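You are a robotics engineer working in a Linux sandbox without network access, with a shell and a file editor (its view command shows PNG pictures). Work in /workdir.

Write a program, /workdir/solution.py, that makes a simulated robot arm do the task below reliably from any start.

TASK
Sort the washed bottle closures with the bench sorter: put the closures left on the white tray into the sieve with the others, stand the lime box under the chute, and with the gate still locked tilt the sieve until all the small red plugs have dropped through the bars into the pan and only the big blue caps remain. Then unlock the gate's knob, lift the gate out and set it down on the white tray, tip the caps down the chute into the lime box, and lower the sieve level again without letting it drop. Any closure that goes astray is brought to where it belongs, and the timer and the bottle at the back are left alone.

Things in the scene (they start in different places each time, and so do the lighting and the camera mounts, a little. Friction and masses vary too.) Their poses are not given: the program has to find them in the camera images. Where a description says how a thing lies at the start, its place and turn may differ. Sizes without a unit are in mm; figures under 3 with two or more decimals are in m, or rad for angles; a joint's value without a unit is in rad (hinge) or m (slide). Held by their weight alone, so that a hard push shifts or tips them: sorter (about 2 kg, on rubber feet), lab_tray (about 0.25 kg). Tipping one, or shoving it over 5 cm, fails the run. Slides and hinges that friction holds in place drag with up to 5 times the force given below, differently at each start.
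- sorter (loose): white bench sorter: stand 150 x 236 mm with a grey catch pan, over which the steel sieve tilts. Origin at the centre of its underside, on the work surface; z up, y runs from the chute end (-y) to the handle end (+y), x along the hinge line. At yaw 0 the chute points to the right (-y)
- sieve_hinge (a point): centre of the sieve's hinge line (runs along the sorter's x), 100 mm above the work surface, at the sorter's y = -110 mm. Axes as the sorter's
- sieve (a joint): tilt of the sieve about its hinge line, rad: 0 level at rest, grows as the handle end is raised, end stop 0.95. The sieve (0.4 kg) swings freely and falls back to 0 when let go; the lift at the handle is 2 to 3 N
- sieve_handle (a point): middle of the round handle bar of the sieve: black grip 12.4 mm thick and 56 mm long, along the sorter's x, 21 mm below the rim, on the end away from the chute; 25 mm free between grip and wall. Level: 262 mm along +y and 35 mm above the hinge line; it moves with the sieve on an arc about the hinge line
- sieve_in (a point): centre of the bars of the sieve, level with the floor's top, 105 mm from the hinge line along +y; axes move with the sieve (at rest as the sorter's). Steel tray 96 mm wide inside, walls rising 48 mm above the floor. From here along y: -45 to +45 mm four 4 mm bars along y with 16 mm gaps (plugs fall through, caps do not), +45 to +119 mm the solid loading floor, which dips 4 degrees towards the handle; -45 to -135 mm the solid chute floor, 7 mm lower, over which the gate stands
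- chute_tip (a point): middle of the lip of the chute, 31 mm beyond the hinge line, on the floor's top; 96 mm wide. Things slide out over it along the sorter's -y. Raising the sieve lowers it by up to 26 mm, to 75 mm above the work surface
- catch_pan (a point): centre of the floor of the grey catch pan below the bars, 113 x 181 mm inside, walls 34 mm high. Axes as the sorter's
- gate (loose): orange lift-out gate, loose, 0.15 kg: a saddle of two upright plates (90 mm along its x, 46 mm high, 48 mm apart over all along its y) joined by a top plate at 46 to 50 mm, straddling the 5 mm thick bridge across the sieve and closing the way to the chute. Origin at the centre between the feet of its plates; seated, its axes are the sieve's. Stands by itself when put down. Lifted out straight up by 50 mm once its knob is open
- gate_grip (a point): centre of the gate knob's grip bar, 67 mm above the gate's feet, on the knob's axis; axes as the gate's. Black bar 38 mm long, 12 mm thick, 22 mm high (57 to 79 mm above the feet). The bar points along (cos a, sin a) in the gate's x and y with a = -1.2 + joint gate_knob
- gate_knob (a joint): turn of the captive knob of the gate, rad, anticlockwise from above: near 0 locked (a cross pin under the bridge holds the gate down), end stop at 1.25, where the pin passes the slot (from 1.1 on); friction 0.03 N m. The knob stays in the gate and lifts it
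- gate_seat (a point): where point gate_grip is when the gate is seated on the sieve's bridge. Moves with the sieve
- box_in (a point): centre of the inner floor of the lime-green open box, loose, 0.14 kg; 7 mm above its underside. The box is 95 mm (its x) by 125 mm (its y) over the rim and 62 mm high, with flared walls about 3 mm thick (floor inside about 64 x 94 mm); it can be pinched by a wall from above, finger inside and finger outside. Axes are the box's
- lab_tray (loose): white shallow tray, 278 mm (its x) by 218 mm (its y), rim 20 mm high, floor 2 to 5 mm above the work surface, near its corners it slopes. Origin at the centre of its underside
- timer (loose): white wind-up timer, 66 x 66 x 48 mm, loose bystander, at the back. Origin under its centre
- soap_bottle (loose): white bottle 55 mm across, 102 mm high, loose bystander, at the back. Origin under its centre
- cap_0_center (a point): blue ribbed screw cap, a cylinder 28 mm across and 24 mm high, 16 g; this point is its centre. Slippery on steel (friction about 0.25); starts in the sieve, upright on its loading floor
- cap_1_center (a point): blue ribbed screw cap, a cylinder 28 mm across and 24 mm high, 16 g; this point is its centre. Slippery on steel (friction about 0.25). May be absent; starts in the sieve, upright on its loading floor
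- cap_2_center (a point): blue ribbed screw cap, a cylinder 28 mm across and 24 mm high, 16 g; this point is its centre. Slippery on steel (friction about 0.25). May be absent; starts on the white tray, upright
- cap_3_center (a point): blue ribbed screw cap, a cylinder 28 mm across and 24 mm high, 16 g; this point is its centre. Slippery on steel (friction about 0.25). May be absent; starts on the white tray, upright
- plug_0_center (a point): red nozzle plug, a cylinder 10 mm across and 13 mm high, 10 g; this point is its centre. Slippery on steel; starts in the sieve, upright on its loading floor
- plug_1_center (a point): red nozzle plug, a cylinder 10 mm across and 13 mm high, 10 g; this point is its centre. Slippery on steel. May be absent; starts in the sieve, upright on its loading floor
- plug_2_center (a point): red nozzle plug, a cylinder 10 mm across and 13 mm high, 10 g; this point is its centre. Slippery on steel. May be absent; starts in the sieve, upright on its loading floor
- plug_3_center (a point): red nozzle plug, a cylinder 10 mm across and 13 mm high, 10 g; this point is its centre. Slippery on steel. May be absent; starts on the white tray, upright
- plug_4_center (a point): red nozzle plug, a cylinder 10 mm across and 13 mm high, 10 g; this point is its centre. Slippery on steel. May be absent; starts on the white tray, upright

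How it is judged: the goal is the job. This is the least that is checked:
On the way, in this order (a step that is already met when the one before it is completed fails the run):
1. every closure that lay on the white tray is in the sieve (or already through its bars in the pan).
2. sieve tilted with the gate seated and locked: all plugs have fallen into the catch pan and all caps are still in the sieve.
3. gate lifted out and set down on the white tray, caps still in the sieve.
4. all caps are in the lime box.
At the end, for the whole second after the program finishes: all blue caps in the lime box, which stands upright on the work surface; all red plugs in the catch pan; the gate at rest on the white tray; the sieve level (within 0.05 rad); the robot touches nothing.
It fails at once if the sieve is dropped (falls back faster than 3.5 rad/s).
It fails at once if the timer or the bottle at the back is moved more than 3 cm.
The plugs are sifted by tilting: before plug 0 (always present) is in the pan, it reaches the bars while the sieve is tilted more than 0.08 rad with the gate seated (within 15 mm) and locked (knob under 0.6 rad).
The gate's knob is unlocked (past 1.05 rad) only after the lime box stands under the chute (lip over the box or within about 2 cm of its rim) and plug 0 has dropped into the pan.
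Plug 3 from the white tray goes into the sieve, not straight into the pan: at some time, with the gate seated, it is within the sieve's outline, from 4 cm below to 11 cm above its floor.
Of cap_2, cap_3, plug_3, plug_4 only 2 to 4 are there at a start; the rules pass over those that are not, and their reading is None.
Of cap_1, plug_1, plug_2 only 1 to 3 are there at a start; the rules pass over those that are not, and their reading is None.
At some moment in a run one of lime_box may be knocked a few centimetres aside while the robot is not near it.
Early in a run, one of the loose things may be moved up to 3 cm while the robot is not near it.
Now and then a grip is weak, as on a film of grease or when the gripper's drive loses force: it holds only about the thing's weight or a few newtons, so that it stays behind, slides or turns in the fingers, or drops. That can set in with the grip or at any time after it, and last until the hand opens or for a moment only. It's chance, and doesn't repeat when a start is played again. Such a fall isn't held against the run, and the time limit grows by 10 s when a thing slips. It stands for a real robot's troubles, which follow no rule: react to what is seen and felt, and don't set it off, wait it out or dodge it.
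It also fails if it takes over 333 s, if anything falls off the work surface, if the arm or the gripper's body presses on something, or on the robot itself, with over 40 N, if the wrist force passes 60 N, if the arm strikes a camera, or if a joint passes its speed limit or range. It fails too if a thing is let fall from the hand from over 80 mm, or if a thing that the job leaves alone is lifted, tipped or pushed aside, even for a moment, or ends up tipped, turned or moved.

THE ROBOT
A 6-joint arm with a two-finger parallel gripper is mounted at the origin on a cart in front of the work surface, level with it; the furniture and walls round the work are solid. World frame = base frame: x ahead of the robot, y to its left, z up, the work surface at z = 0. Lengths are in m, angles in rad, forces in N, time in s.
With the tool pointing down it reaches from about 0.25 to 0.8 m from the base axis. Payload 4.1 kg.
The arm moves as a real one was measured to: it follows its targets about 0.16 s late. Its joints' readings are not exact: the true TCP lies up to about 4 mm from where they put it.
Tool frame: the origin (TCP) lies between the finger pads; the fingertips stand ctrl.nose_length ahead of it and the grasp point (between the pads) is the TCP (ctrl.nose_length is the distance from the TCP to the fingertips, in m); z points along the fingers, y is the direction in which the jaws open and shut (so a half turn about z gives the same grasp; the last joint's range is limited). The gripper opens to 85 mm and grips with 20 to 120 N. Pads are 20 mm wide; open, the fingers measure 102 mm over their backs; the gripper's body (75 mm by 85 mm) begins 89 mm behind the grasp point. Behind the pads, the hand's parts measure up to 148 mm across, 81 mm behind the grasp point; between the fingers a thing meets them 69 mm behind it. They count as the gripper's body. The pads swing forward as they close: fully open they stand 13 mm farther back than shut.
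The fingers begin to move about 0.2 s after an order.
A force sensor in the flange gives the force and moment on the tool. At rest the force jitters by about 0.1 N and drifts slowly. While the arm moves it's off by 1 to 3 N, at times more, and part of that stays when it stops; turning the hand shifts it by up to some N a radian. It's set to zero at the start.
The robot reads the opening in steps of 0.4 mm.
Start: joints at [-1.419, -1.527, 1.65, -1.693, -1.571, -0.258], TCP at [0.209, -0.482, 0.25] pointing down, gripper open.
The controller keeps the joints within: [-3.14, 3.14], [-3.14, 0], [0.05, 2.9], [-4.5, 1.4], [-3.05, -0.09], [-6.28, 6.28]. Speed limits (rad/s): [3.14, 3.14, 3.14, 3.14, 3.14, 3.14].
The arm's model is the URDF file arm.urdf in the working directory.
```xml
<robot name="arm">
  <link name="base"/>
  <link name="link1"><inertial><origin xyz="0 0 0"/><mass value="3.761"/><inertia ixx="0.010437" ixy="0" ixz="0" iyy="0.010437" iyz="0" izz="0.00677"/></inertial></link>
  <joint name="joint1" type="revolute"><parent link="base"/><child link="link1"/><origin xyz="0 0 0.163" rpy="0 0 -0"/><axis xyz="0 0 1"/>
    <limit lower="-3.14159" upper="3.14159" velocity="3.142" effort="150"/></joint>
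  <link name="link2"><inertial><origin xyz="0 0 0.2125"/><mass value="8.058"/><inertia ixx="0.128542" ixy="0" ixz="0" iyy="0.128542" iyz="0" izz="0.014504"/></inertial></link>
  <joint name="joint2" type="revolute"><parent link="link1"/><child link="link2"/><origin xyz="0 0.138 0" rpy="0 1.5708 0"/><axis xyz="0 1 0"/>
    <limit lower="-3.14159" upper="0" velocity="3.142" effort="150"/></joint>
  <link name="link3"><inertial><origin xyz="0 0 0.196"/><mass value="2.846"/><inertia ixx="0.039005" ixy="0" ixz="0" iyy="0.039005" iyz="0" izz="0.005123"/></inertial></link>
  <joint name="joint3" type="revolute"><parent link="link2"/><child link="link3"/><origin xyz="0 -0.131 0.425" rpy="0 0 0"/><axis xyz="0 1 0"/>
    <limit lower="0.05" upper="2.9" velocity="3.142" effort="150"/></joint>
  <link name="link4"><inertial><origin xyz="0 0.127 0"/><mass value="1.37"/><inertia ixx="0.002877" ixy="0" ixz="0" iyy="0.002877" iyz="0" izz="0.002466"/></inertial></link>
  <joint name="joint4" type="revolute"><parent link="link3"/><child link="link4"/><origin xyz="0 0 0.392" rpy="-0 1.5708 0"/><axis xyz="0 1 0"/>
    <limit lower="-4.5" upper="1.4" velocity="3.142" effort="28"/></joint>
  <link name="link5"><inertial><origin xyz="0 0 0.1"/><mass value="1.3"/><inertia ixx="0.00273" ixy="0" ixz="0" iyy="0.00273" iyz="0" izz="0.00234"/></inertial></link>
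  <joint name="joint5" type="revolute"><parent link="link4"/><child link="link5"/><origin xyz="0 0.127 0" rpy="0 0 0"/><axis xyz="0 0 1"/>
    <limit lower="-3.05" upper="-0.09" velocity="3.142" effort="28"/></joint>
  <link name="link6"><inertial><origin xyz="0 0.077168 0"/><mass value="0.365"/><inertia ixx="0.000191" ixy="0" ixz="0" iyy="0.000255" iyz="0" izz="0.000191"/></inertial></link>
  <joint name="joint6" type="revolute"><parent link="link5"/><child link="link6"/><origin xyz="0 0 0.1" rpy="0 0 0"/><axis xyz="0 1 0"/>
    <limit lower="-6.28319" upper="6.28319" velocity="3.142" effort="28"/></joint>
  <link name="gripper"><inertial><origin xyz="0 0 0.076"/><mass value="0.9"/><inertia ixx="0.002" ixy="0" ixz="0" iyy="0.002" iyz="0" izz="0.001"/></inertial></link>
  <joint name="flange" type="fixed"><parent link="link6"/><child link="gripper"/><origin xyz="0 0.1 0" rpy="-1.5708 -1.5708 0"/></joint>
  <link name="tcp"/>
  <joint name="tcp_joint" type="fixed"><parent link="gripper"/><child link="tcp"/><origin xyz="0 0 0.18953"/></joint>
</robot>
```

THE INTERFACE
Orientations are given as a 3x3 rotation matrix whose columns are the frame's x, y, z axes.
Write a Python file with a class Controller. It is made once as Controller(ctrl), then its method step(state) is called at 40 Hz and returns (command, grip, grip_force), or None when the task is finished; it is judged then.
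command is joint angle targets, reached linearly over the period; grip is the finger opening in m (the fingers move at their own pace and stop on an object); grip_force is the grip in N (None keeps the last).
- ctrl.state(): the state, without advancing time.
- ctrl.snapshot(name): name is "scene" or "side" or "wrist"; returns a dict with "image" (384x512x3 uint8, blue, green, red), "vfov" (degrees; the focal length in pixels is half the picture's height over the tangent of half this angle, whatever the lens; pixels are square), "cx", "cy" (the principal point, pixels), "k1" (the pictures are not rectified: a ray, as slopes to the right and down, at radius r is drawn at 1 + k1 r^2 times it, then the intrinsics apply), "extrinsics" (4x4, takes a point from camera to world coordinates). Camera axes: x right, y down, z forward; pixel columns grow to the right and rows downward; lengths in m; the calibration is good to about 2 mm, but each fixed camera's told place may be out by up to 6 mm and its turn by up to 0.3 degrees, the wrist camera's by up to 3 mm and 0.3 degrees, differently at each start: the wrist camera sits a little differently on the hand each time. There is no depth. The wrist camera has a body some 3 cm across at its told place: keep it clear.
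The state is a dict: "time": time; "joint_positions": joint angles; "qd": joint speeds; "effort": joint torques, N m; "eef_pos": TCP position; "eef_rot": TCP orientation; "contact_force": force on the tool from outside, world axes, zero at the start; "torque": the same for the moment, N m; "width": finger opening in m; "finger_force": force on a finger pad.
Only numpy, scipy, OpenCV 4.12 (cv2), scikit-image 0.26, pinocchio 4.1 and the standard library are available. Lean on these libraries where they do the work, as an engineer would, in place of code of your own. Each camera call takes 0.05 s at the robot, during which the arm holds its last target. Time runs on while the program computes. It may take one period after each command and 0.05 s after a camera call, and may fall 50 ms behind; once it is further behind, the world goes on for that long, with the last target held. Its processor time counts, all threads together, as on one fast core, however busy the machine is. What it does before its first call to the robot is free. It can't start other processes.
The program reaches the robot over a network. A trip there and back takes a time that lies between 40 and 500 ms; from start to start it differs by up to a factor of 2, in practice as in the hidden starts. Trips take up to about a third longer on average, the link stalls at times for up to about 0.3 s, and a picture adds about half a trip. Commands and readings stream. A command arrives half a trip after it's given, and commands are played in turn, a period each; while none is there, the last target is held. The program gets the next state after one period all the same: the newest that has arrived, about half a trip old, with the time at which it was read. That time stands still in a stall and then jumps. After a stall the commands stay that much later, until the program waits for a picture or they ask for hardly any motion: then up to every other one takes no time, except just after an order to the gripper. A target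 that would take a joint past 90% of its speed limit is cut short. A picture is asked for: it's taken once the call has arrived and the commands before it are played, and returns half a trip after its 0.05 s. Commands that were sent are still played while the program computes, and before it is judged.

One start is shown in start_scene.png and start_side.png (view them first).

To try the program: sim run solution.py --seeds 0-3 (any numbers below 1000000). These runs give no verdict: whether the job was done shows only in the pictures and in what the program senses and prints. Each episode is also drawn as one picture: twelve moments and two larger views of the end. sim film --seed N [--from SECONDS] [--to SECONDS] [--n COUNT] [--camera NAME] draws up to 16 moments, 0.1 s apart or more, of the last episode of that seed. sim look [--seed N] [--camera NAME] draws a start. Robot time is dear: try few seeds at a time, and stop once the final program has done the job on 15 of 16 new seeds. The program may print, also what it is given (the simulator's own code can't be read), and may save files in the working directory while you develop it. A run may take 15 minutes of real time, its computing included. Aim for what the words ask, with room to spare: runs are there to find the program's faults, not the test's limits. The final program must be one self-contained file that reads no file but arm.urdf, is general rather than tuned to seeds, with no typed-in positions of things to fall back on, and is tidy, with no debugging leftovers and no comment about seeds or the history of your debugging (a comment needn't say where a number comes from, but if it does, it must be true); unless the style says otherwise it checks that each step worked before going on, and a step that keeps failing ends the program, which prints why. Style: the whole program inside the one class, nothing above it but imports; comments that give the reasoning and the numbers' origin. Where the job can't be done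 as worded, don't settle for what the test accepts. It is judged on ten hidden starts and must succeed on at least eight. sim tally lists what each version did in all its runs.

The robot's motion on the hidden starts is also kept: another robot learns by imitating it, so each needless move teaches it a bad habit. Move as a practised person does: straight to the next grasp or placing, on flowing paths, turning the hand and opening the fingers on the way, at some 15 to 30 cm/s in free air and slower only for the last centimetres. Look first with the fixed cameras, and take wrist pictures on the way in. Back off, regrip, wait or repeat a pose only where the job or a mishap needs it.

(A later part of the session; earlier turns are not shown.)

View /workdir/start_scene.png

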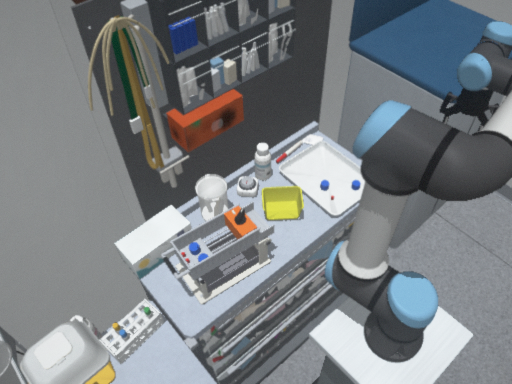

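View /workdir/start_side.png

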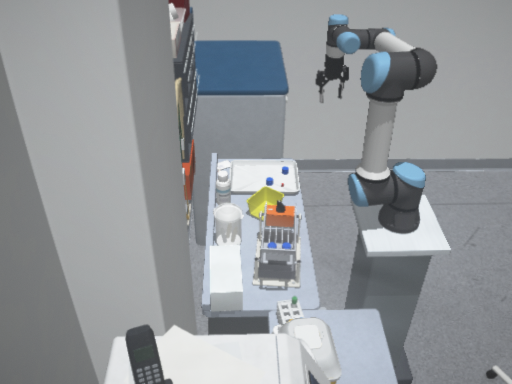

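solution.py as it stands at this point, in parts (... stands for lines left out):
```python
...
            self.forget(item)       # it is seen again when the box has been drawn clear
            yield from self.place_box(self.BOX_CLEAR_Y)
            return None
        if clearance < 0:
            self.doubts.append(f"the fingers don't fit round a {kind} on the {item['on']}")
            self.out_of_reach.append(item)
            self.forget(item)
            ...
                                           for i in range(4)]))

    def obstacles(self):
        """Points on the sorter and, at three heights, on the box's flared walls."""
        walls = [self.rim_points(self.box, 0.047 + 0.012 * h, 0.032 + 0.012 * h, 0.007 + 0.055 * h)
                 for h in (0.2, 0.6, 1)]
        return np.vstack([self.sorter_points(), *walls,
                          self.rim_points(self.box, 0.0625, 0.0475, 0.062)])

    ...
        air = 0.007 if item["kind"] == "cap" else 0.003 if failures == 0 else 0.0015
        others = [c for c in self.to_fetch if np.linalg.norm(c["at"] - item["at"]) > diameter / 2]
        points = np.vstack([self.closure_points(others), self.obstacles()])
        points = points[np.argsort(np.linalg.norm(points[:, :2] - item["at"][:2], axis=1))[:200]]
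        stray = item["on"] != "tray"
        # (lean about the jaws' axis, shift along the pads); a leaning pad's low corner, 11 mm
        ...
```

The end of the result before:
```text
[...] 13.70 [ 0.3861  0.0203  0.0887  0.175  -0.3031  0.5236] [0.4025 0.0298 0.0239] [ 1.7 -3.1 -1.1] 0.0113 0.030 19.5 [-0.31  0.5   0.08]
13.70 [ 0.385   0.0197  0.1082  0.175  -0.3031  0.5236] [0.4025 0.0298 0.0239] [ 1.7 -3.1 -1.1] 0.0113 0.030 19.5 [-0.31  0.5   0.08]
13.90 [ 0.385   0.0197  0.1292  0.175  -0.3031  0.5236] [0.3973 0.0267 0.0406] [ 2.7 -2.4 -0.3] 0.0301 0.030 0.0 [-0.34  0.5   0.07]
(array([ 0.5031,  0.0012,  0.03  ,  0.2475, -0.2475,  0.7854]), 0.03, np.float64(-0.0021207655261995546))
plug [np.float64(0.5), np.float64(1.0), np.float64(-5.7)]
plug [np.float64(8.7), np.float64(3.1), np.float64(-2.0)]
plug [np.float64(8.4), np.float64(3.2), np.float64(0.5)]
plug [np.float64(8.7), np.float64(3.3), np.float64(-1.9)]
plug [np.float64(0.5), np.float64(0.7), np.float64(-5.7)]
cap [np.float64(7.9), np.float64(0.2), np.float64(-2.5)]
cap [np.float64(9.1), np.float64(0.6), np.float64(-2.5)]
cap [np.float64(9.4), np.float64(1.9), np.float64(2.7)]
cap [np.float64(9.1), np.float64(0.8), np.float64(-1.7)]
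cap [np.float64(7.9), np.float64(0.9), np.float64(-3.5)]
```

```bash
cd /workdir; cat > dev/e9.py <<'E'
from ed import *
rep('''        """Points on the sorter and, at three heights, on the box's flared walls."""''','''        """Points on the sieve, round its stand and, at three heights, on the box's walls."""''')
rep('''        return np.vstack([self.sorter_points(), *walls,''','''        stand = np.r_[self.world(self.sorter, [0, 0.110, 0])[:2], 0, self.sorter[3]]
        return np.vstack([self.sorter_points(), *walls,
                          self.rim_points(stand, 0.077, 0.120, 0.012),
                          self.rim_points(stand, 0.072, 0.116, 0.050),''')
rep('''        if clearance < 0:
''','''        if clearance < (-0.003 if item["on"] == "box" else 0):      # the light box gives way
''')
rep('axis=1))[:200]]','axis=1))[:260]]')
save()
E
python dev/e9.py; cat -n solution.py | sed -n 1,520p
```

```bash
cd /workdir; cat -n solution.py | sed -n 521,900p
```

```bash
cd /workdir; cat -n solution.py | sed -n '901,$p'; awk 'length>100' solution.py
```

```text
     1	import os
     2	
     3	import cv2
     4	import numpy as np
     5	import pinocchio as pin
     6	from scipy.ndimage import uniform_filter
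     7	from scipy.optimize import least_squares
     8	
     9	
    10	class Controller:
    11	    """Sorts bottle closures with the bench sorter.
    12	
    13	    The job is one generator (`job`); each `yield` is one control period.
    14	
    15	    A hand pose is (x, y, z, lean about x, lean about y, yaw). With all three angles 0 the
    16	    fingers point down, the jaws open along y and the wrist camera is on the +x side.
    17	    A thing's pose is (x, y, z, yaw). The sieve's frame has its origin at the centre of the
    18	    hinge line, the sorter's axes at rest, and tilts with the sieve.
    19	
    20	    The fixed cameras say roughly where things are. Every grasp is then measured with the
    21	    wrist camera from a few centimetres before it, where the errors of the joint readings
    22	    cancel. A probe on the bench showed the arm to be as stiff as 40 N/mm, too stiff to feel
    23	    for a surface over this link, so fingers and things stop 2 to 3 mm short of surfaces.
    24	    """
    25	
    26	    class GaveUp(Exception):
    27	        """A step keeps failing; the message says which."""
    28	
    29	    PERIOD = 0.025
    30	    TRIES = 4
    31	    FAST, SLOW = 0.28, 0.07     # m/s in free air and over the last centimetres
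    32	    ACCEL = 0.9                 # m/s^2
    33	    LEVER = 0.17                # m of path that 1 rad of turn counts as: 1.6 rad/s at most
    34	    # Things are carried with the lightest grip. One that has slid down the pads then slides
    35	    # back as it is set down, at a measured 49 N, under the wrist's limit of 60 N.
    36	    GRIP = 20.0
    37	    BUMP = 10.0                 # N that mean contact; motion alone gives 1 to 3 N
    38	
    39	    # Sieve frame, from the task's description. The hinge is 100 mm up; the floor is
    40	    # 35 + 21 - 48 = 8 mm above it and the chute 7 mm lower.
    41	    HINGE_Z, FLOOR, CHUTE, RIM, HALF_WIDTH = 0.100, 0.008, 0.001, 0.058, 0.048
    42	    LIP_Y, BARS_Y, LOADING_Y, END_Y = -0.031, 0.060, 0.150, 0.224
    43	    HANDLE = np.array([0.0, 0.262, 0.035])
    44	    SEAT = np.array([0.0, 0.0455, 0.008])       # the seated gate's origin, measured in pictures
    45	    # The box's rim is 47.5 mm from its centre and the stand ends at y = -8 mm. This leaves
    46	    # 9 mm between the two and the lip 14 mm inside the rim.
    47	    BOX_Y = -0.0645
    48	    BOX_CLEAR_Y = -0.110    # far enough from the chute for the hand to reach into the box
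    49	    TRAY_FLOOR, BOX_FLOOR = 0.0035, 0.007
    50	
    51	    IN_SIEVE = ("floor", "bars", "chute")
    52	    SIZE = {"cap": (0.028, 0.024), "plug": (0.010, 0.013)}      # diameter, height
    53	    # OpenCV hue range, then least saturation for the wrist camera and for the softer fixed
    54	    # cameras; read off pictures in light, shadow and glare. The bench stays under 50.
    55	    COLOUR = {"cap": (103, 120, 85, 120), "plug": (172, 4, 85, 60),
    56	              "gate": (7, 19, 140, 115), "box": (24, 40, 110, 85)}
    57	
    58	    def __init__(self, ctrl):
    59	        self.ctrl = ctrl
    60	        beside = os.path.join(os.path.dirname(os.path.abspath(__file__)), "arm.urdf")
    61	        self.model = pin.buildModelFromUrdf(beside if os.path.exists(beside) else "arm.urdf")
    62	        self.data = self.model.createData()
    63	        self.tcp = self.model.getFrameId("tcp")
    64	        self.state = self.q = self.pose = None
    65	        self.opening, self.force = 0.085, self.GRIP
    66	        self.camera_shift, self.tcp_in_camera = np.zeros(3), np.zeros(3)
    67	        self.sorter = self.box = self.tray = self.gate = None
    68	        self.scene = None       # the scene camera's picture at the last check of the box
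    69	        self.gate_seated = True
    70	        self.knob = -1.2        # direction of the knob's bar on the gate; this is locked
    71	        self.gate_hang, self.gate_by_knob = 0.0, True   # how the carried gate is held
    72	        self.tilt = 0.0
    73	        self.held = None        # the opening at which the thing in hand was gripped
    74	        self.to_fetch = []      # closures known to lie where they don't belong
    75	        self.out_of_reach = []  # and those of them that the fingers can't get at
    76	        self.loaded = None      # how many caps and plugs are known to be in the sieve
    77	        self.doubts = []        # what couldn't be put right or confirmed
    78	        self.routine = self.job()
    79	
    80	    def step(self, state):
    81	        self.state = state
    82	        try:
    83	            next(self.routine)
    84	        except StopIteration:
    85	            return None
    86	        except self.GaveUp as why:
    87	            print("Giving up:", why)
    88	            return None
    89	        return self.q, self.opening, self.force
    90	
    91	    # ------------------------------------------------------------------ the job
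    92	
    93	    def job(self):
    94	        self.first_look()
    95	        yield from self.fetch_closures()
    96	        yield from self.place_box()
    97	        yield from self.fetch_closures()
    98	        yield from self.sift()
    99	        yield from self.remove_gate()
   100	        yield from self.pour()
   101	        if self.doubts:
   102	            print("Finished, but", "; ".join(self.doubts))
   103	        else:
   104	            print("Done: caps in the box, plugs in the pan, gate on the tray, sieve level.")
   105	
   106	    def first_look(self):
   107	        """Find everything with the fixed cameras and calibrate the wrist camera."""
   108	        rot = self.state["eef_rot"]
   109	        self.q = np.array(self.state["joint_positions"])
   110	        self.pose = np.r_[self.state["eef_pos"], 0, 0, np.arctan2(rot[1, 0], rot[0, 0])]
   111	        fixed = [self.picture("scene"), self.picture("side")]
   112	        wrist = self.picture("wrist")
   113	        self.calibrate(wrist)
   114	        self.box = self.find(fixed, "box")
   115	        self.gate = self.find(fixed, "gate")
   116	        if self.box is None or self.gate is None:
   117	            raise self.GaveUp("the fixed cameras don't show the lime box and the gate")
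   118	        # The gate looks the same after a half turn; the chute is on the side of the box.
   119	        if self.local(self.gate, self.box[:3])[1] > 0:
   120	            self.gate[3] = self.wrap(self.gate[3] + np.pi)
   121	        self.sorter = np.r_[self.world(self.gate, -self.SEAT)[:2], self.HINGE_Z, self.gate[3]]
   122	        self.tray = self.find_tray(fixed)
   123	        if self.tray is None:
   124	            raise self.GaveUp("the fixed cameras don't show the white tray")
   125	        for pic in fixed + [wrist]:
   126	            self.note(pic)
   127	
   128	    def fetch_closures(self):
   129	        """Bring each known misplaced closure to the sieve or, once the gate is out, a cap
   130	        to the box. Returns the kinds that were picked up."""
   131	        failures, kinds = 0, set()
   132	        while self.to_fetch:
   133	            if failures > 2 * self.TRIES:
   134	                raise self.GaveUp("a closure can't be picked up and carried")
   135	            item = min(self.to_fetch, key=lambda c: np.linalg.norm(c["at"] - self.pose[:3]))
   136	            grip = yield from self.pick_closure(item, failures)
   137	            if grip is None:
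   138	                failures += 1
   139	                continue
   140	            kinds.add(item["kind"])
   141	            to_box = item["kind"] == "cap" and not self.gate_seated
   142	            put = self.put_in_box if to_box else self.put_in_sieve
   143	            if not (yield from put(item["kind"], grip)):
   144	                failures += 1
   145	                print("A", item["kind"], "slipped out of the fingers; looking for it.")
   146	                yield from self.search_for(item["kind"])
   147	        return kinds
   148	
   149	    def pick_closure(self, item, failures):
   150	        """Grip a closure. Returns how far it reaches ahead of the TCP, or None."""
   151	        kind = item["kind"]
   152	        diameter, height = self.SIZE[kind]
   153	        grasp, self.opening, _ = self.plan_pick(item, failures)
   154	        clear_z = max(grasp[2] + 0.035, self.skyline(grasp[None, :2])[0] + 0.02)
   155	        yield from self.travel(self.backed_off(grasp, clear_z - grasp[2] + 0.03))
   156	        item = self.look_closely_at(item)
   157	        if item is None:
   158	            return None
   159	        grasp, opening, clearance = self.plan_pick(item, failures)
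   160	        if clearance < 0 and item["on"] == "box" and not self.box_in_place(self.BOX_CLEAR_Y):
   161	            self.forget(item)       # it is seen again when the box has been drawn clear
   162	            yield from self.place_box(self.BOX_CLEAR_Y)
   163	            return None
   164	        if clearance < (-0.003 if item["on"] == "box" else 0):      # the light box gives way
   165	            self.doubts.append(f"the fingers don't fit round a {kind} on the {item['on']}")
   166	            self.out_of_reach.append(item)
   167	            self.forget(item)
   168	            return None
   169	        self.opening = opening
   170	        if not (yield from self.descend(grasp, clear_z)):
   171	            return None
   172	        if not (yield from self.close(diameter / 2, np.hypot(diameter, height))):
   173	            yield from self.release(opening)
   174	            return None
   175	        self.forget(item)
   176	        along = self.rotation(grasp)[:, 2]
   177	        return (item["at"] - grasp[:3]) @ along \
   178	            + (height * abs(along[2]) + diameter * np.hypot(*along[:2])) / 2
   179	
   180	    def look_closely_at(self, item):
   181	        """Measure a closure from the pose before its grasp. None if it isn't there."""
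   182	        pic = self.picture("wrist")
   183	
   184	        def nearest():
   185	            self.note(pic)
   186	            self.forget(item)
   187	            near = [c for c in self.to_fetch if c["kind"] == item["kind"]
   188	                    and np.linalg.norm((c["at"] - item["at"])[:2]) < 0.05]
   189	            return min(near, key=lambda c: np.linalg.norm(c["at"] - item["at"]), default=None)
   190	
   191	        if item["on"] != "tray":
   192	            self.update_box([pic])
   193	        seen = nearest()
   194	        if item["on"] == "tray" and (
   195	                seen is None or np.linalg.norm(seen["at"] - item["at"]) > 0.018):
   196	            # Further off than the cameras disagree: the tray may have been moved.
   197	            self.tray = self.find_tray([self.picture("scene"), self.picture("side")], self.tray)
   198	            seen = nearest()
   199	        if seen is None and item["on"] != "tray":
   200	            self.doubts.append(f"a {item['kind']} seen on the {item['on']} wasn't found there")
   201	        return seen
   202	
   203	    def put_in_sieve(self, kind, grip):
   204	        """Carry the closure in hand to a free place in the sieve. False if it was lost."""
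   205	        if not (yield from self.travel(self.sieve_view())):
   206	            return False
   207	        pic = self.picture("wrist")
   208	        self.update_sorter(pic)
   209	        self.update_box([pic])
   210	        if kind == "cap":
   211	            grip = max(grip, self.cap_hang(pic) - 0.004)
   212	        seen = self.note(pic)
   213	        self.loaded = {k: len(self.in_sieve(seen, k)) for k in self.SIZE}
   214	        place, opening = self.plan_place(kind, grip, seen)
   215	        yield from self.descend(place, clear_z=self.HINGE_Z + self.RIM + grip + 0.012)
   216	        if self.lost():
   217	            return False
   218	        yield from self.release(opening)
   219	        self.loaded[kind] += 1
   220	        return True
   221	
   222	    def put_in_box(self, kind, grip):
   223	        """Lower the cap in hand into the part of the box that the chute leaves open."""
   224	        x, y, _ = self.world(self.sorter, [0, self.BOX_Y - 0.012, 0])
   225	        centre = self.local(self.box, [x, y, 0])[:2].clip([-0.02, -0.012], [0.02, 0.012])
   226	        # Let go above two layers of caps; the fall is 48 mm at most.
   227	        spot = self.world(self.box, np.r_[centre, self.BOX_FLOOR + 0.048 + grip])
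   228	        yaw = self.nearest_yaw(self.box[3] - np.pi / 2, -np.pi / 2)
   229	        if not (yield from self.travel(np.r_[spot, 0, 0, yaw], approach=0.04)):
   230	            return False
   231	        yield from self.release(self.SIZE[kind][0] + 0.012)
   232	        return True
   233	
   234	    def search_for(self, kind):
   235	        """After a drop, look from here and then along the bench until the closure is seen."""
   236	        self.held, self.opening = None, 0.06
   237	        known = len(self.to_fetch)
   238	        yield from self.wait(0.5)
   239	        stops = [self.box, self.world(self.sorter, [0, 0.14, 0]), self.tray]
   240	        stops.sort(key=lambda p: np.linalg.norm(p[:2] - self.pose[:2]))
   241	        for stop in [None] + stops:
   242	            if stop is not None:
   243	                yield from self.travel(np.r_[stop[0] - 0.03, stop[1], 0.27, 0, 0, 0])
   244	            pic = self.picture("wrist")
   245	            self.update_box([pic])
   246	            in_sieve = len(self.in_sieve(self.note(pic), kind))
   247	            if len(self.to_fetch) > known:
   248	                return
   249	            if self.loaded and in_sieve > self.loaded[kind]:
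   250	                self.loaded[kind] = in_sieve
   251	                return
   252	        self.doubts.append(f"a dropped {kind} wasn't seen again; it may be in the sieve or pan")
   253	
   254	    def box_in_place(self, goal_y=BOX_Y):
   255	        """True if the box stands square to the sieve at `goal_y`. At BOX_Y it is then under
   256	        the whole lip and reaches 65 mm or more beyond it."""
   257	        x, y, _ = self.local(self.sorter, self.box[:3])
   258	        turn = self.wrap(self.box[3] - self.sorter[3], np.pi)
   259	        return abs(x) < 0.012 and -0.009 < y - goal_y < 0.016 and abs(turn) < 0.14
   260	
   261	    def place_box(self, goal_y=BOX_Y):
   262	        """Pinch the box by a long wall and stand it under the chute, long side to the lip."""
   263	        for _ in range(self.TRIES + 1):
   264	            if self.box_in_place(goal_y):
   265	                return
   266	            self.opening = 0.036
   267	            yield from self.travel(self.backed_off(self.plan_box_grip()[0], 0.085))
   268	            if not self.update_box([self.picture("wrist")]):
   269	                self.refind_box()
   270	                continue
   271	            if self.box_in_place(goal_y):
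   272	                return
   273	            grasp, wall_yaw = self.plan_box_grip()
   274	            if not (yield from self.descend(grasp)):
   275	                continue
   276	            if (yield from self.close(0.0007, 0.014)):
   277	                yield from self.carry_box(grasp, wall_yaw, goal_y)
   278	            yield from self.release(0.030)
   279	            yield from self.check_box()
   280	        if not self.box_in_place(goal_y):
   281	            raise self.GaveUp("the box can't be stood under the chute")
   282	
   283	    def check_box(self):
   284	        """Look at the box and round it from above, a pose on the way to the handle."""
   285	        yield from self.travel(self.box_view())
   286	        if not self.gate_seated:    # to check the gate by, and the box before the pouring
   287	            self.scene = self.picture("scene")
   288	        pic = self.picture("wrist")
   289	        if not self.update_box([pic]):
   290	            self.refind_box()
   291	        self.note(pic)
   292	
   293	    def refind_box(self):
   294	        box = self.find([self.picture("scene"), self.picture("side")], "box")
   295	        if box is None:
   296	            raise self.GaveUp("the box isn't standing anywhere in view")
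   297	        self.box = box
   298	
   299	    def carry_box(self, grasp, wall_yaw, goal_y):
   300	        """Move the gripped box 18 mm above the bench, which keeps its rim under the chute."""
   301	        start = np.r_[self.box[:3], wall_yaw]
   302	        hold = self.local(start, grasp[:3])
   303	        origin = self.local(self.sorter, start[:3])
   304	        turn = self.wrap(wall_yaw - self.sorter[3])
   305	
   306	        def hand(share, lift):
   307	            # Away from the things at the back first, turning later, and never nearer to
   308	            # the stand than at the start or the end.
   309	            left = turn * (1 - share ** 1.5)
   310	            x = origin[0] * (1 - share) ** 1.5
   311	            y = origin[1] + (goal_y - origin[1]) * share
   312	            if 0 < share < 1:
   313	                reach = 0.0505 * abs(np.sin(left)) + 0.0355 * abs(np.cos(left)) + 0.012
   314	                y = min(y, self.BOX_Y + 0.0475 - reach)
   315	            box = np.r_[self.world(self.sorter, [x, y, 0])[:2], start[2] + lift,
   316	                        self.sorter[3] + left]
   317	            lean = self.turn_z(left - turn)[:2, :2] @ grasp[3:5]
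   318	            return np.r_[self.world(box, hold), lean, grasp[5] + left - turn]
   319	
   320	        legs = [(hand(0, 0.018), self.SLOW)]
   321	        legs += [(hand(s, 0.018), 0.18) for s in (0.2, 0.4, 0.6, 0.8)]
   322	        legs += [(hand(1, 0.014), 0.18), (hand(1, 0.0015), 0.05)]
   323	        yield from self.move(legs, blend=0.012)
   324	        self.box = np.r_[self.world(self.sorter, [0, goal_y, 0])[:2], start[2], self.sorter[3]]
   325	
   326	    def sift(self):
   327	        """Tilt with the gate locked until no plug is left in the sieve or astray."""
   328	        for _ in range(self.TRIES):
   329	            yield from self.place_box()
   330	            grasp, _ = yield from self.take_handle()
   331	            yield from self.tilt_until_free_of("plug", grasp)
   332	            left = self.in_sieve((yield from self.check_sieve(0.13)), "plug")
   333	            if left and all(c["on"] == "bars" for c in left):
   334	                # Two plugs together in the pan look like one on the bars, but from further
   335	                # along they seem to have moved.
   336	                again = self.in_sieve((yield from self.check_sieve(0.08)), "plug")
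   337	                left = [c for c in left
   338	                        if any(np.linalg.norm(c["at"] - d["at"]) < 0.004 for d in again)]
   339	            fetched = yield from self.fetch_closures()
   340	            if not left and "plug" not in fetched:
   341	                return
   342	        raise self.GaveUp("a plug stays in the sieve")
   343	
   344	    def pour(self):
   345	        """Tip the caps into the box, then put right whatever went astray."""
   346	        for _ in range(self.TRIES + 1):
   347	            yield from self.place_box()
   348	            box_from_scene = self.fit([self.scene], "box", self.box)
   349	            grasp, wrist = yield from self.take_handle()
   350	            # The box may have been knocked meanwhile. From here the wrist camera sees its far
   351	            # end and the scene camera its near end; each is compared with its own last view.
   352	            if self.sticks_out(wrist, self.box) or box_from_scene is not None \
   353	                    and self.sticks_out(self.picture("scene"), box_from_scene):
   354	                print("The box seems to have been knocked aside.")
   355	                yield from self.release(0.028)
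   356	                yield from self.check_box()
   357	                continue
   358	            yield from self.tilt_until_free_of("cap", grasp)
   359	            # From just beyond the lip the camera sees the box's floor and the bars at once.
   360	            seen = yield from self.check_sieve(-0.045)
   361	            left = self.in_sieve(seen, "cap") + [c for c in seen if c["on"] == "floor"]
   362	            self.note(self.picture("scene"))
   363	            fetched = yield from self.fetch_closures()
   364	            if not left and "plug" not in fetched:
   365	                if "cap" not in fetched and not any(c["on"] == "box" for c in seen):
   366	                    raise self.GaveUp("the sieve is empty, but no cap is to be seen in the box")
   367	                return
   368	            yield from self.check_box()
   369	        raise self.GaveUp("the sieve can't be emptied into the box")
   370	
   371	    def check_sieve(self, y):
   372	        """Look down into the level sieve and return all the closures in view."""
   373	        yield from self.travel(self.sieve_view(y))
   374	        pic = self.picture("wrist")
   375	        if self.gate_seated:
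   376	            self.update_sorter(pic)
   377	        self.update_box([pic])
   378	        return self.note(pic)
   379	
   380	    def tilt_until_free_of(self, kind, grasp):
   381	        """Tilt until no closure of this kind is seen in the sieve, lower it and let go."""
   382	        # Sliding starts at about atan(0.25) + the floor's 4 degree dip = 0.31 rad. Passing
   383	        # that slowly keeps the closures slow; each further try goes steeper.
   384	        for top in (0.55, 0.68, 0.80):
   385	            if not (yield from self.swing(grasp, [(0.16, 0.45), (0.42, 0.2), (top, 0.3)])):
   386	                break
   387	            yield from self.wait(0.3)
   388	            if not self.in_sieve(self.closures(self.picture("wrist")), kind):
   389	                break
   390	            if top < 0.80:
   391	                yield from self.swing(grasp, [(0.12, 0.5)])
   392	        if not self.lost():
   393	            # 0.004 rad is 1 mm short of the rests, so the hand doesn't press on them.
   394	            yield from self.swing(grasp, [(0.07, 0.5), (0.004, 0.15)])
   395	        if self.lost():
   396	            print("The handle slipped out of the fingers.")
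   397	        self.tilt = 0.0
   398	        yield from self.release(0.028)
   399	
   400	    def take_handle(self):
   401	        """Grip the handle bar. Returns the hand's pose and the picture taken on the way in."""
   402	        for _ in range(self.TRIES):
   403	            self.opening = 0.026
   404	            yield from self.travel(self.backed_off(self.plan_handle_grip(), 0.06))
   405	            pic = self.picture("wrist")
   406	            if not self.update_handle(pic):
   407	                yield from self.travel(self.sieve_view())
   408	                self.update_sorter(self.picture("wrist"))
   409	                continue
   410	            grasp = self.plan_handle_grip()
   411	            if not (yield from self.descend(grasp)):
   412	                continue
   413	            if (yield from self.close(0.006, 0.017)):
   414	                return grasp, pic
   415	            yield from self.release(0.026)
   416	        raise self.GaveUp("the sieve's handle can't be gripped")
   417	
   418	    def swing(self, grasp, legs):
   419	        """Move the hand with the sieve about the hinge; legs are (tilt, rad/s)."""
   420	        hinge, axis = self.sorter[:3], self.turn_z(self.sorter[3])[:, 0]
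   421	        lean = grasp[3:5] @ axis[:2]
   422	        radius = np.linalg.norm(grasp[:3] - hinge)
   423	        path, tilt = [], self.tilt
   424	        for goal, rate in legs:
   425	            for a in np.linspace(tilt, goal, 2 + int(abs(goal - tilt) / 0.04))[1:]:
   426	                at = hinge + pin.exp3(axis * a) @ (grasp[:3] - hinge)
   427	                path.append((np.r_[at, axis[:2] * (lean + a), grasp[5]],
   428	                             rate * np.hypot(radius, self.LEVER)))
   429	            tilt = goal
   430	        yield from self.move(path)
   431	        self.tilt = self.pose[3:5] @ axis[:2] - lean
   432	        return not self.lost()
   433	
   434	    def remove_gate(self):
   435	        """Unlock the knob, lift the gate out and stand it on the tray."""
   436	        for _ in range(2 * self.TRIES):
   437	            if self.gate_seated:
   438	                yield from self.place_box()
   439	                yield from self.unlock_and_lift()
   440	            else:
   441	                yield from self.pick_fallen_gate()
   442	            if self.gate_seated:
   443	                continue
   444	            if self.held is not None:
   445	                yield from self.put_gate_on_tray()
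   446	            yield from self.check_box()
   447	            if self.gate_is_on_tray():
   448	                return
   449	        raise self.GaveUp("the gate can't be brought to the tray")
   450	
   451	    def gate_is_on_tray(self):
   452	        """Look for the gate where it was put down and, failing that, everywhere."""
   453	        standing = self.fit([self.scene], "gate", self.gate)
   454	        if standing is not None and np.linalg.norm(standing[:3] - self.gate[:3]) < 0.02:
   455	            centre = standing[:3] + [0, 0, 0.025]
   456	        else:
   457	            centre = self.spot([self.scene, self.picture("side")], "gate")
   458	        if centre is None:
   459	            raise self.GaveUp("the gate is nowhere to be seen")
   460	        self.gate[:3] = centre - [0, 0, 0.025]
   461	        # Within the rim by the gate's half length, and not propped up on something.
   462	        return np.all(abs(self.local(self.tray, centre)) < [0.094, 0.066, 0.07])
   463	
   464	    def unlock_and_lift(self):
   465	        """Turn the knob and draw the gate out of its seat."""
   466	        self.opening = 0.036
   467	        self.gate = np.r_[self.world(self.sorter, self.SEAT), self.sorter[3]]
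   468	        yield from self.travel(self.backed_off(self.plan_knob_grip(self.knob), 0.04))
   469	        pic = self.picture("wrist")
   470	        seen = self.fit([pic], "gate", self.gate, height_spread=0.004)
   471	        if seen is None or abs(seen[2] - self.gate[2]) > 0.007:
   472	            self.gate_seated = False
   473	            return
   474	        self.gate = np.r_[seen[:2], self.gate[2], seen[3]]
   475	        self.update_box([pic])
   476	        if not self.box_in_place():
   477	            return
   478	        self.knob = self.knob_direction(pic)
   479	        grasp = self.plan_knob_grip(self.knob)
   480	        if not (yield from self.descend(grasp)):
   481	            return
   482	        unloaded = self.state["contact_force"][2]
   483	        if (yield from self.close(0.005, 0.016, force=45.0)):     # firm, so that the knob keeps up
   484	            # The pin passes from 1.1 rad to the stop at 1.25. At 1.19 the bar points
   485	            # 0.01 rad short of the sieve's x.
   486	            self.knob = -0.01
   487	            unlocked = np.r_[grasp[:5], self.sorter[3] + self.knob]
   488	            yield from self.move([(unlocked, 1.2 * self.LEVER)])
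   489	            yield from self.settle()
   490	            # A pin that caught would lift the free sieve with some 11 N, so the first
   491	            # millimetres are slow and watched. The feet clear the bridge after 50 mm.
   492	            up = np.array([0, 0, 1.0, 0, 0, 0])
   493	            legs = [(unlocked + 0.007 * up, 0.015), (unlocked + 0.058 * up, 0.1)]
   494	            if (yield from self.move(legs, within=(unloaded - 8, np.inf))):
   495	                self.gate_seated, self.force = False, self.GRIP
   496	                self.gate_hang, self.gate_by_knob = grasp[2] - self.gate[2], True
   497	                return
   498	            if not self.lost():
   499	                yield from self.move([(unlocked + 0.001 * up, 0.04)])
   500	        print("The gate didn't come out.")
   501	        yield from self.release(0.036)
   502	
   503	    def put_gate_on_tray(self):
   504	        """Carry the gate over the middle of the tray and set it down there."""
   505	        yaw = self.nearest_yaw(self.tray[3], self.pose[5])
   506	        place = np.r_[self.tray[:2], self.TRAY_FLOOR + self.gate_hang + 0.002, 0, 0, yaw]
   507	        if (yield from self.travel(place + [0, 0, 0.035, 0, 0, 0], hang=self.gate_hang)):
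   508	            if self.gate_by_knob:
   509	                # It may have slid down the fingers; measure how far below them it hangs.
   510	                pic = self.picture("wrist")
   511	                hung = np.r_[pic["hand"][:2], pic["hand"][2] - self.gate_hang, yaw]
   512	                seen = self.fit([pic], "gate", hung, height_spread=0.05)
   513	                slid = 0.017 if seen is None else hung[2] - seen[2]
   514	                place[2] += np.clip(slid - 0.002, 0, 0.03)
   515	            yield from self.descend(place)
   516	        self.gate = np.r_[place[:2], self.TRAY_FLOOR, yaw]
   517	        if self.lost():
   518	            print("The gate slipped out of the fingers.")
   519	        yield from self.release(min(self.held + 0.024, 0.085))
   520
```

```text
   521	    def pick_fallen_gate(self):
   522	        """Find how a dropped gate lies, from two sides, and pick it up again."""
   523	        self.opening = 0.07
   524	        centre, pics = self.gate[:3] + [0, 0, 0.025], []
   525	        for side in (-1, 1):
   526	            view = np.r_[centre + [-0.05, side * 0.04, 0.15], 0, 0, 0]
   527	            view[2] = max(view[2], self.skyline(view[None, :2])[0] + 0.05)
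   528	            yield from self.travel(view)
   529	            pics.append(self.picture("wrist"))
   530	        self.update_box(pics)
   531	        lie = self.fit_fallen_gate(pics, centre)
   532	        if lie is None:
   533	            return
   534	        centre, axes = lie
   535	        feet = centre - 0.025 * axes[:, 2]
   536	        if axes[2, 2] > 0.99 and np.linalg.norm(self.local(self.sorter, feet) - self.SEAT) < 0.006:
   537	            self.gate_seated = True
   538	            return
   539	        plan = self.plan_fallen_gate_grip(centre, axes)
   540	        if plan is None:
   541	            raise self.GaveUp("the gate has fallen where the fingers can't get round it")
   542	        grasp, thickness = plan
   543	        self.opening = thickness + 0.018
   544	        yield from self.travel(self.backed_off(grasp, 0.05))
   545	        if not (yield from self.descend(grasp)):
   546	            return
   547	        if not (yield from self.close(thickness - 0.008, thickness + 0.008)):
   548	            yield from self.release(thickness + 0.02)
   549	            return
   550	        corners = (self.shape("gate") - [0, 0, 0.025]) @ axes.T
   551	        corners = centre + np.vstack([corners, 0.054 * axes[:, 2]])     # and the knob's top
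   552	        self.gate_hang = ((corners - grasp[:3]) @ self.rotation(grasp)[:, 2]).max() + 0.004
   553	        self.gate_by_knob = False
   554	        yield from self.move([(self.backed_off(grasp, 0.06), 0.1)])
   555	
   556	    # ------------------------------------------------------------------ grasp planning
   557	
   558	    def tip(self, opening):
   559	        """How far the fingertips are ahead of the TCP; they swing back 13 mm when open."""
   560	        return self.ctrl.nose_length - 0.013 * (opening / 0.085) ** 2
   561	
   562	    def clearance(self, poses, opening, points):
   563	        """For each hand pose, the distance from the hand to the nearest obstacle point.
   564	
   565	        The hand is a stack of blocks (half width, half span, front end), read off wrist
   566	        pictures of the fingers; the last two are the linkage and the body as described.
   567	        """
   568	        half = opening / 2
   569	        blocks = [(0.011, half + 0.009, self.tip(opening)), (0.014, half + 0.015, -0.025),
   570	                  (0.020, half + 0.034, -0.050), (0.020, 0.074, -0.075), (0.038, 0.043, -0.089)]
   571	        rots = np.array([self.rotation(p) for p in poses])
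   572	        p = (points[None] - poses[:, None, :3]) @ rots
   573	        x, y, z = abs(p[..., 0]), abs(p[..., 1]), p[..., 2]
   574	        return np.min([np.maximum(np.maximum(x - a, y - b), z - c).min(1)
   575	                       for a, b, c in blocks], axis=0)
   576	
   577	    def sorter_points(self):
   578	        """Points along the top edges of the sieve, its hinge brackets, handle and gate."""
   579	        w, end = self.HALF_WIDTH, self.END_Y
   580	        lines = [([-w, end, self.RIM], [w, end, self.RIM]),
   581	                 ([-w, self.LIP_Y, self.CHUTE], [w, self.LIP_Y, self.CHUTE]),
   582	                 (self.HANDLE + [-w, 0, 0.006], self.HANDLE + [w, 0, 0.006])]
   583	        for side in (-1, 1):
   584	            lines += [([side * w, 0.015, self.RIM], [side * w, end, self.RIM]),
   585	                      ([side * w, self.LIP_Y, 0.035], [side * w, 0.015, 0.035]),
   586	                      ([side * 0.072, -0.01, 0.01], [side * 0.072, 0.02, 0.01])]
   587	            y = self.SEAT[1] + side * 0.024
   588	            lines += [([-w, y, self.RIM], [w, y, self.RIM])]
   589	        if self.gate_seated:
   590	            lines += [(self.SEAT + [-0.007, 0.018, 0.079], self.SEAT + [0.007, -0.018, 0.079])]
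   591	        return self.world(self.sorter, np.vstack([self.line(a, b) for a, b in lines]))
   592	
   593	    def closure_points(self, closures):
   594	        """Points round the tops of closures."""
   595	        rings = [np.empty((0, 3))]
   596	        for c in closures:
   597	            diameter, height = self.SIZE[c["kind"]]
   598	            rings.append(c["at"] + self.ring(0, 0, diameter / 2, height / 2))
   599	        return np.vstack(rings)
   600	
   601	    def rim_points(self, pose, half_x, half_y, z):
   602	        corners = np.array([[1, 1, 1], [-1, 1, 1], [-1, -1, 1], [1, -1, 1]]) * [half_x, half_y, z]
   603	        return self.world(pose, np.vstack([self.line(corners[i - 1], corners[i])
   604	                                           for i in range(4)]))
   605	
   606	    def obstacles(self):
   607	        """Points on the sieve, round its stand and, at three heights, on the box's walls."""
   608	        walls = [self.rim_points(self.box, 0.047 + 0.012 * h, 0.032 + 0.012 * h, 0.007 + 0.055 * h)
   609	                 for h in (0.2, 0.6, 1)]
   610	        stand = np.r_[self.world(self.sorter, [0, 0.110, 0])[:2], 0, self.sorter[3]]
   611	        return np.vstack([self.sorter_points(), *walls,
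   612	                          self.rim_points(stand, 0.077, 0.120, 0.012),
   613	                          self.rim_points(stand, 0.072, 0.116, 0.050),
   614	                          self.rim_points(self.box, 0.0625, 0.0475, 0.062)])
   615	
   616	    def plan_pick(self, item, failures):
   617	        """Grasp, opening and clearance for a closure: clear of its neighbours, with little
   618	        turning and, only where it is tight, a narrow opening, a lean or the pads off centre."""
   619	        diameter, height = self.SIZE[item["kind"]]
   620	        # Tips 3 mm above the floor for a plug; lower after a mishap, as it may lie on its side.
   621	        air = 0.007 if item["kind"] == "cap" else 0.003 if failures == 0 else 0.0015
   622	        others = [c for c in self.to_fetch if np.linalg.norm(c["at"] - item["at"]) > diameter / 2]
   623	        points = np.vstack([self.closure_points(others), self.obstacles()])
   624	        points = points[np.argsort(np.linalg.norm(points[:, :2] - item["at"][:2], axis=1))[:260]]
   625	        stray = item["on"] != "tray"
   626	        # (lean about the jaws' axis, shift along the pads); a leaning pad's low corner, 11 mm
   627	        # from its middle, is the part that is put beside the closure.
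   628	        variants = [(0, 0), (0, -0.006), (0, 0.006)] + stray * [(0.35, -0.006), (-0.35, 0.006)]
   629	        poses, effort = [], []
   630	        for yaw in np.arange(-9, 7) * np.pi / 12:
   631	            ahead, left, _ = self.turn_z(yaw).T
   632	            # The camera is best on the side from which the closure has been seen.
   633	            side = (item["seen_from"] - item["at"])[:2]
   634	            hidden = stray * (1 - ahead[:2] @ side / max(np.linalg.norm(side), 0.05))
   635	            for lean, shift in variants:
   636	                tips = item["at"] + shift * ahead + [0, 0, air - height / 2 + 0.011 * abs(lean)]
   637	                poses.append(self.backed_off(np.r_[tips, lean * left[:2], yaw], self.tip(diameter)))
   638	                effort.append(0.0008 * abs(yaw - self.pose[5]) + 0.001 * abs(yaw - self.sorter[3])
   639	                              + 0.5 * abs(shift) + 0.005 * abs(lean) + 0.002 * hidden)
   640	        poses = np.array(poses)
   641	        # The tray's rim is known to a centimetre only: it sways the choice, but bars none.
   642	        rim = self.clearance(poses, diameter + 0.02, self.rim_points(self.tray, 0.133, 0.103, 0.02))
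   643	        options = []
   644	        for play in (0.020, 0.012):
   645	            free = self.clearance(poses, diameter + play, points)
   646	            score = np.minimum(free, 0.008) + 3 * np.minimum(free, 0.001) + 0.3 * play
   647	            score += 0.4 * np.minimum(rim, 0.008) - effort
   648	            i = score.argmax()
   649	            options.append((score[i], poses[i], diameter + play, free[i]))
   650	        return max(options, key=lambda option: option[0])[1:]
   651	
   652	    def plan_place(self, kind, grip, closures):
   653	        """Where to set a closure down in the sieve, and the opening that lets it go.
   654	
   655	        Plugs go on the loading floor, well back from the bars, so that it is the tilt that
   656	        sifts them. Caps go there too or, leaving that room for plugs, across two bars.
   657	        """
   658	        diameter = self.SIZE[kind][0]
   659	        opening = diameter + 0.008
   660	        there = [c for c in closures if c["on"] in self.IN_SIEVE]
   661	        if kind == "cap":
   662	            spots = [(x, y) for x in (-0.02, 0, 0.02) for y in np.arange(0.10, 0.205, 0.008)]
   663	        else:
   664	            spots = [(x, y) for x in np.arange(-0.036, 0.037, 0.004)
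   665	                     for y in np.arange(0.168, 0.213, 0.004)]
   666	        spots = np.array([(x, y, self.floor_height(y)) for x, y in spots])
   667	        feet = self.world(self.sorter, spots)
   668	        room = np.full(len(feet), 0.006)
   669	        for c in there:
   670	            gap = np.linalg.norm(feet[:, :2] - c["at"][:2], axis=1)
   671	            room = np.minimum(room, gap - (diameter + self.SIZE[c["kind"]][0]) / 2)
   672	        best = np.argsort(-room, kind="stable")[:max(8, np.sum(room > 0.004))][:70]
   673	        points = np.vstack([self.sorter_points(), self.closure_points(there)])
   674	        points = points[np.linalg.norm(points[:, :2] - feet[best, :2].mean(0), axis=1) < 0.12]
   675	        # Higher releases let the fingers stay above neighbouring plugs or caps.
   676	        options = np.array([(i, drop, turn) for i in best for drop in (0.003, 0.014, 0.026)
   677	                            for turn in (0, -np.pi / 2)])
   678	        index, drop, turn = options[:, 0].astype(int), options[:, 1], options[:, 2]
   679	        poses = np.c_[feet[index], np.zeros((len(index), 2)), self.sorter[3] + turn]
   680	        poses[:, 2] += grip + drop
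   681	        free = np.minimum(self.clearance(poses, opening, points), room[index])
   682	        score = np.minimum(free, 0.004) + 0.05 * np.minimum(free, 0.008)
   683	        score -= 0.09 * drop + 0.0008 * abs(turn)
   684	        score += 0.004 * spots[index, 1] * (1 if kind == "plug" else -1)
   685	        # Three caps in a row would reach from the gate to the loading floor and dam the
   686	        # plugs, and fewer can prop one up on a bar, so lanes with few caps are preferred.
   687	        lanes = [self.local(self.sorter, c["at"])[0] for c in there if c["kind"] == "cap"]
   688	        ahead = (abs(spots[index, :1] - lanes) < (0.024 if kind == "cap" else 0.012)).sum(1)
   689	        score -= (0.0005 if kind == "cap" else 0.0001) * ahead ** 2
   690	        return poses[score.argmax()], opening
   691	
   692	    def floor_height(self, y):
   693	        return self.FLOOR - max(y - self.LOADING_Y, 0) * np.tan(np.radians(4))
   694	
   695	    def plan_box_grip(self):
   696	        """A pinch on a long wall, and the box's yaw with that wall on its -y side.
   697	
   698	        That wall ends up away from the chute. Of the two, the one facing the robot is taken
   699	        unless it means much more turning, which keeps the hand from the things at the back.
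   700	        The hand leans with the wall's flare: atan(12.5 / 55) = 0.22 rad.
   701	        """
   702	        yaw = self.nearest_yaw(self.box[3], self.sorter[3] - 0.6)
   703	        frame = np.r_[self.box[:3], yaw]
   704	        lean = 0.22 * self.turn_z(yaw)[:2, 0]
   705	        shifts = np.array([0, -0.012, 0.012, -0.024, 0.024])
   706	        poses = np.array([np.r_[self.world(frame, [s, -0.0425, 0.055]), lean, yaw]
   707	                          for s in shifts])
   708	        free = self.clearance(poses, 0.036, self.sorter_points())
   709	        return poses[np.argmax(np.minimum(free, 0.008) - 0.05 * abs(shifts))], yaw
   710	
   711	    def plan_handle_grip(self):
   712	        """The hand leans 0.5 rad away from the sieve, so that the bar lies on the lower
   713	        finger and the hand is upright at full tilt. With the bar 7 mm ahead of the TCP
   714	        the inner fingertip stays 6 mm from the wall."""
   715	        lean = -0.5 * self.turn_z(self.sorter[3])[:2, 0]
   716	        return self.backed_off(np.r_[self.world(self.sorter, self.HANDLE), lean,
   717	                                     self.sorter[3]], 0.006)
   718	
   719	    def plan_knob_grip(self, direction):
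   720	        """Fingertips 3 mm above the foot of the bar, which is 57 mm above the gate's feet."""
   721	        return np.r_[self.gate[:2], self.gate[2] + 0.060 + self.tip(0.012), 0, 0,
   722	                     self.gate[3] + direction]
   723	
   724	    def plan_fallen_gate_grip(self, centre, axes):
   725	        """A grasp and the thickness gripped, or None if the hand would hit something.
   726	
   727	        It is the knob if that faces up, or the two plates from outside. Lying on a plate,
   728	        the gate is taken by its top and the upper plate's edge, to one side of the knob.
   729	        """
   730	        down = np.array([0, 0, -1.0])
   731	        options = []        # (point on top, approach, direction of the jaws, depth, thickness)
   732	        if axes[2, 2] > 0.75:
   733	            options.append((centre + 0.054 * axes[:, 2], -axes[:, 2], axes[:, 1], 0.017, 0.012))
   734	        on_plate = abs(axes[2, 1]) > 0.7
   735	        jaws = axes[:, 2 if on_plate else 1]
   736	        approach = down + jaws[2] * jaws
   737	        approach /= np.linalg.norm(approach)
   738	        to_surface = np.min([0.045, 0.024, 0.025] / (abs(approach @ axes) + 1e-6))
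   739	        for shift in (-0.029, 0.029) if on_plate else (0,):
   740	            top = centre + shift * axes[:, 0] - to_surface * approach
   741	            options += [(top, approach, jaws, depth, 0.049) for depth in (0.022, 0.013)]
   742	        points = np.vstack([self.obstacles(), self.rim_points(self.tray, 0.133, 0.103, 0.020)])
   743	        best = (0.0, None)
   744	        for top, approach, jaws, depth, thickness in options:
   745	            lean = np.cross(down, approach)
   746	            lean *= np.arccos(min(-approach[2], 1)) / (np.linalg.norm(lean) + 1e-9)
   747	            along = pin.exp3(-lean) @ np.cross(jaws, approach)
   748	            yaw = self.nearest_yaw(np.arctan2(along[1], along[0]), -0.3)
   749	            grasp = np.r_[top + (depth - self.tip(thickness)) * approach, lean[:2], yaw]
   750	            free = min(self.clearance(grasp[None], thickness + 0.018, points)[0], 0.006)
   751	            score = free * (2 - np.linalg.norm(lean) + 5 * top[2] + depth)
   752	            if score > best[0]:
   753	                best = (score, (grasp, thickness))
   754	        return best[1]
   755	
   756	    def sieve_view(self, y=0.14):
   757	        """A pose from which the wrist camera sees the sieve's whole floor past the fingers."""
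   758	        return np.r_[self.world(self.sorter, [-0.045, y, 0.13]), 0, 0, self.sorter[3]]
   759	
   760	    def box_view(self):
   761	        return np.r_[self.world(self.sorter, [-0.03, -0.085, 0.10]), 0, 0, self.sorter[3]]
   762	
   763	    # ------------------------------------------------------------------ motion
   764	
   765	    def move(self, legs, blend=0.03, within=(-np.inf, np.inf)):
   766	        """Flow through legs of (pose, speed) with rounded corners and stop at the last.
   767	
   768	        Returns False, having stopped early, if the thing in hand is lost or the upward
   769	        force on the tool leaves the range `within`.
   770	        """
   771	        scale = np.r_[1, 1, 1, [self.LEVER] * 3]
   772	        nodes, speeds = [self.pose * scale], []
   773	        for pose, speed in legs:
   774	            if np.linalg.norm(pose * scale - nodes[-1]) > 2e-4:
   775	                nodes.append(pose * scale)
   776	                speeds.append(speed)
   777	        if not speeds:
   778	            return not self.lost()
   779	        path, allowed = self.round_corners(nodes, speeds, blend)
   780	        steps = np.diff(path, axis=0)
   781	        ds = np.linalg.norm(steps, axis=1)
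   782	        bend = np.linalg.norm(np.diff(steps / ds[:, None], axis=0), axis=1) / ds[1:]
   783	        v = np.r_[0, np.minimum(allowed[1:-1], np.sqrt(self.ACCEL / (bend + 1e-9))), 0]
   784	        for i in range(len(ds)):
   785	            v[i + 1] = min(v[i + 1], np.sqrt(v[i] ** 2 + 2 * self.ACCEL * ds[i]))
   786	        for i in reversed(range(len(ds))):
   787	            v[i] = min(v[i], np.sqrt(v[i + 1] ** 2 + 2 * self.ACCEL * ds[i]))
   788	        times = np.r_[0, np.cumsum(2 * ds / (v[1:] + v[:-1]))]
   789	        ticks = np.arange(1, int(times[-1] / self.PERIOD) + 2) * self.PERIOD
   790	        poses = np.array([np.interp(ticks, times, column) for column in path.T]).T / scale
   791	        for pose in poses:
   792	            self.command(pose)
   793	            yield
   794	            if self.lost() or not within[0] < self.state["contact_force"][2] < within[1]:
   795	                return False
   796	        return True
   797	
   798	    @staticmethod
   799	    def round_corners(nodes, speeds, blend):
   800	        """Sample a polyline every 2 mm or less, with parabolas in place of its corners."""
   801	        lengths = np.linalg.norm(np.diff(nodes, axis=0), axis=1)
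   802	        path, allowed = [nodes[0]], [speeds[0]]
   803	
   804	        def extend(middle, end, speed):
   805	            start = path[-1]
   806	            length = np.linalg.norm(middle - start) + np.linalg.norm(end - middle)
   807	            if length > 1e-6:
   808	                u = np.linspace(0, 1, 4 + int(length / 0.002))[1:, None]
   809	                path.extend((1 - u) ** 2 * start + 2 * u * (1 - u) * middle + u ** 2 * end)
   810	                allowed.extend(np.interp(u[:, 0], [0, 1], speed))
   811	
   812	        for i in range(1, len(nodes) - 1):
   813	            cut = min(blend, lengths[i - 1] / 2, lengths[i] / 2)
   814	            before = nodes[i] + (nodes[i - 1] - nodes[i]) * cut / lengths[i - 1]
   815	            after = nodes[i] + (nodes[i + 1] - nodes[i]) * cut / lengths[i]
   816	            extend((path[-1] + before) / 2, before, [speeds[i - 1]] * 2)
   817	            extend(nodes[i], after, speeds[i - 1:i + 1])
   818	        extend((path[-1] + nodes[-1]) / 2, nodes[-1], [speeds[-1]] * 2)
   819	        return np.array(path), np.array(allowed)
   820	
   821	    def skyline(self, xy):
   822	        """The height of what stands within 5 cm, the hand's reach, of points on the bench."""
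   823	        points = np.c_[xy, np.zeros(len(xy))]
   824	        x, y, _ = self.local(self.sorter, points).T
   825	        height = np.full(len(xy), 0.03)
   826	        height[np.linalg.norm(xy - self.box[:2], axis=1) < 0.125] = 0.062
   827	        if not self.gate_seated and self.held is None:
   828	            near = np.linalg.norm(xy - self.gate[:2], axis=1) < 0.09
   829	            height[near] = np.maximum(height[near], self.gate[2] + 0.079)
   830	        beside = abs(x) < 0.11
   831	        height[beside & (y > -0.06) & (y < 0.29)] = self.HINGE_Z + 0.041
   832	        height[beside & (y > -0.02) & (y < 0.255)] = self.HINGE_Z + self.RIM
   833	        if self.gate_seated:
   834	            height[(abs(x) < 0.07) & (abs(y - self.SEAT[1]) < 0.055)] = self.HINGE_Z + 0.087
   835	        return height
   836	
   837	    def travel(self, goal, hang=0.025, approach=0.0):
   838	        """Back out along the fingers and go to the goal on a taut arch over what is between.
   839	
   840	        `hang` is how far the fingers or their load reach below the TCP; the last `approach`
   841	        metres are along the fingers. False if the thing in hand was lost.
   842	        """
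   843	        start, legs = self.pose, []
   844	        depth = self.skyline(start[None, :2])[0] + hang + 0.012 - start[2]
   845	        if depth > 0:
   846	            start = self.backed_off(start, min(depth + 0.008, 0.06))
   847	            legs.append((start, 0.18))
   848	        end = self.backed_off(goal, approach)
   849	        share = np.linspace(0, 1, 41)
   850	        line = start + share[:, None] * (end - start)
   851	        line[1:-1, 2] = np.maximum(line[1:-1, 2], self.skyline(line[1:-1, :2]) + hang + 0.016)
   852	        i = 0
   853	        while i < 40:       # the upper convex hull of the heights
   854	            slope = (line[i + 1:, 2] - line[i, 2]) / (share[i + 1:] - share[i])
   855	            i += 1 + np.flatnonzero(slope > slope.max() - 1e-9)[-1]
   856	            legs.append((line[i], self.FAST))
   857	        legs.append((goal, self.SLOW))
   858	        return (yield from self.move(legs))
   859	
   860	    def descend(self, goal, clear_z=None):
   861	        """Line up with the goal, above `clear_z` if given, and go in along the fingers.
   862	        On a bump, back out again and return False."""
   863	        lined_up = 0.035 if clear_z is None else clear_z - goal[2]
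   864	        legs = [(self.backed_off(goal, d), speed)
   865	                for d, speed in ((lined_up, 0.22), (0.015, 0.16), (0, self.SLOW))
   866	                if d == 0 or self.backed_off(goal, d)[2] < self.pose[2] - 0.003]
   867	        bump = self.state["contact_force"][2] + self.BUMP
   868	        if (yield from self.move(legs, blend=0.015, within=(-np.inf, bump))):
   869	            return True
   870	        if not self.lost():
   871	            yield from self.move([(self.backed_off(self.pose, 0.012), 0.15)])
   872	        return False
   873	
   874	    def command(self, pose):
   875	        """Set the joint targets for a hand pose by Newton steps from the last targets."""
   876	        rot, q = self.rotation(pose), self.q
   877	        for _ in range(3):
   878	            jacobian = pin.computeFrameJacobian(self.model, self.data, q, self.tcp,
   879	                                                pin.LOCAL_WORLD_ALIGNED)
   880	            at = pin.updateFramePlacement(self.model, self.data, self.tcp)
   881	            error = np.r_[pose[:3] - at.translation, pin.log3(rot @ at.rotation.T)]
   882	            q = q + np.linalg.solve(jacobian, error)
   883	        self.q, self.pose = q, pose
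   884	
   885	    def wait(self, seconds):
   886	        for _ in range(round(seconds / self.PERIOD)):
   887	            yield
   888	
   889	    def settle(self):
   890	        """Wait, 1 s at most, until the readings show the arm at its target."""
   891	        for _ in range(40):
   892	            if np.abs(self.state["joint_positions"] - self.q).max() < 0.01:
   893	                return
   894	            yield
   895	
   896	    def close(self, least, most, force=GRIP):
   897	        """Close the fingers. True if they stop at a reading between `least` and `most`.
   898	        The pads give, so that things read 2 to 3 mm thinner than they are."""
   899	        self.opening, self.force = 0.0, force
   900	        begin, open_width, readings = self.state["time"], self.state["width"], []
```

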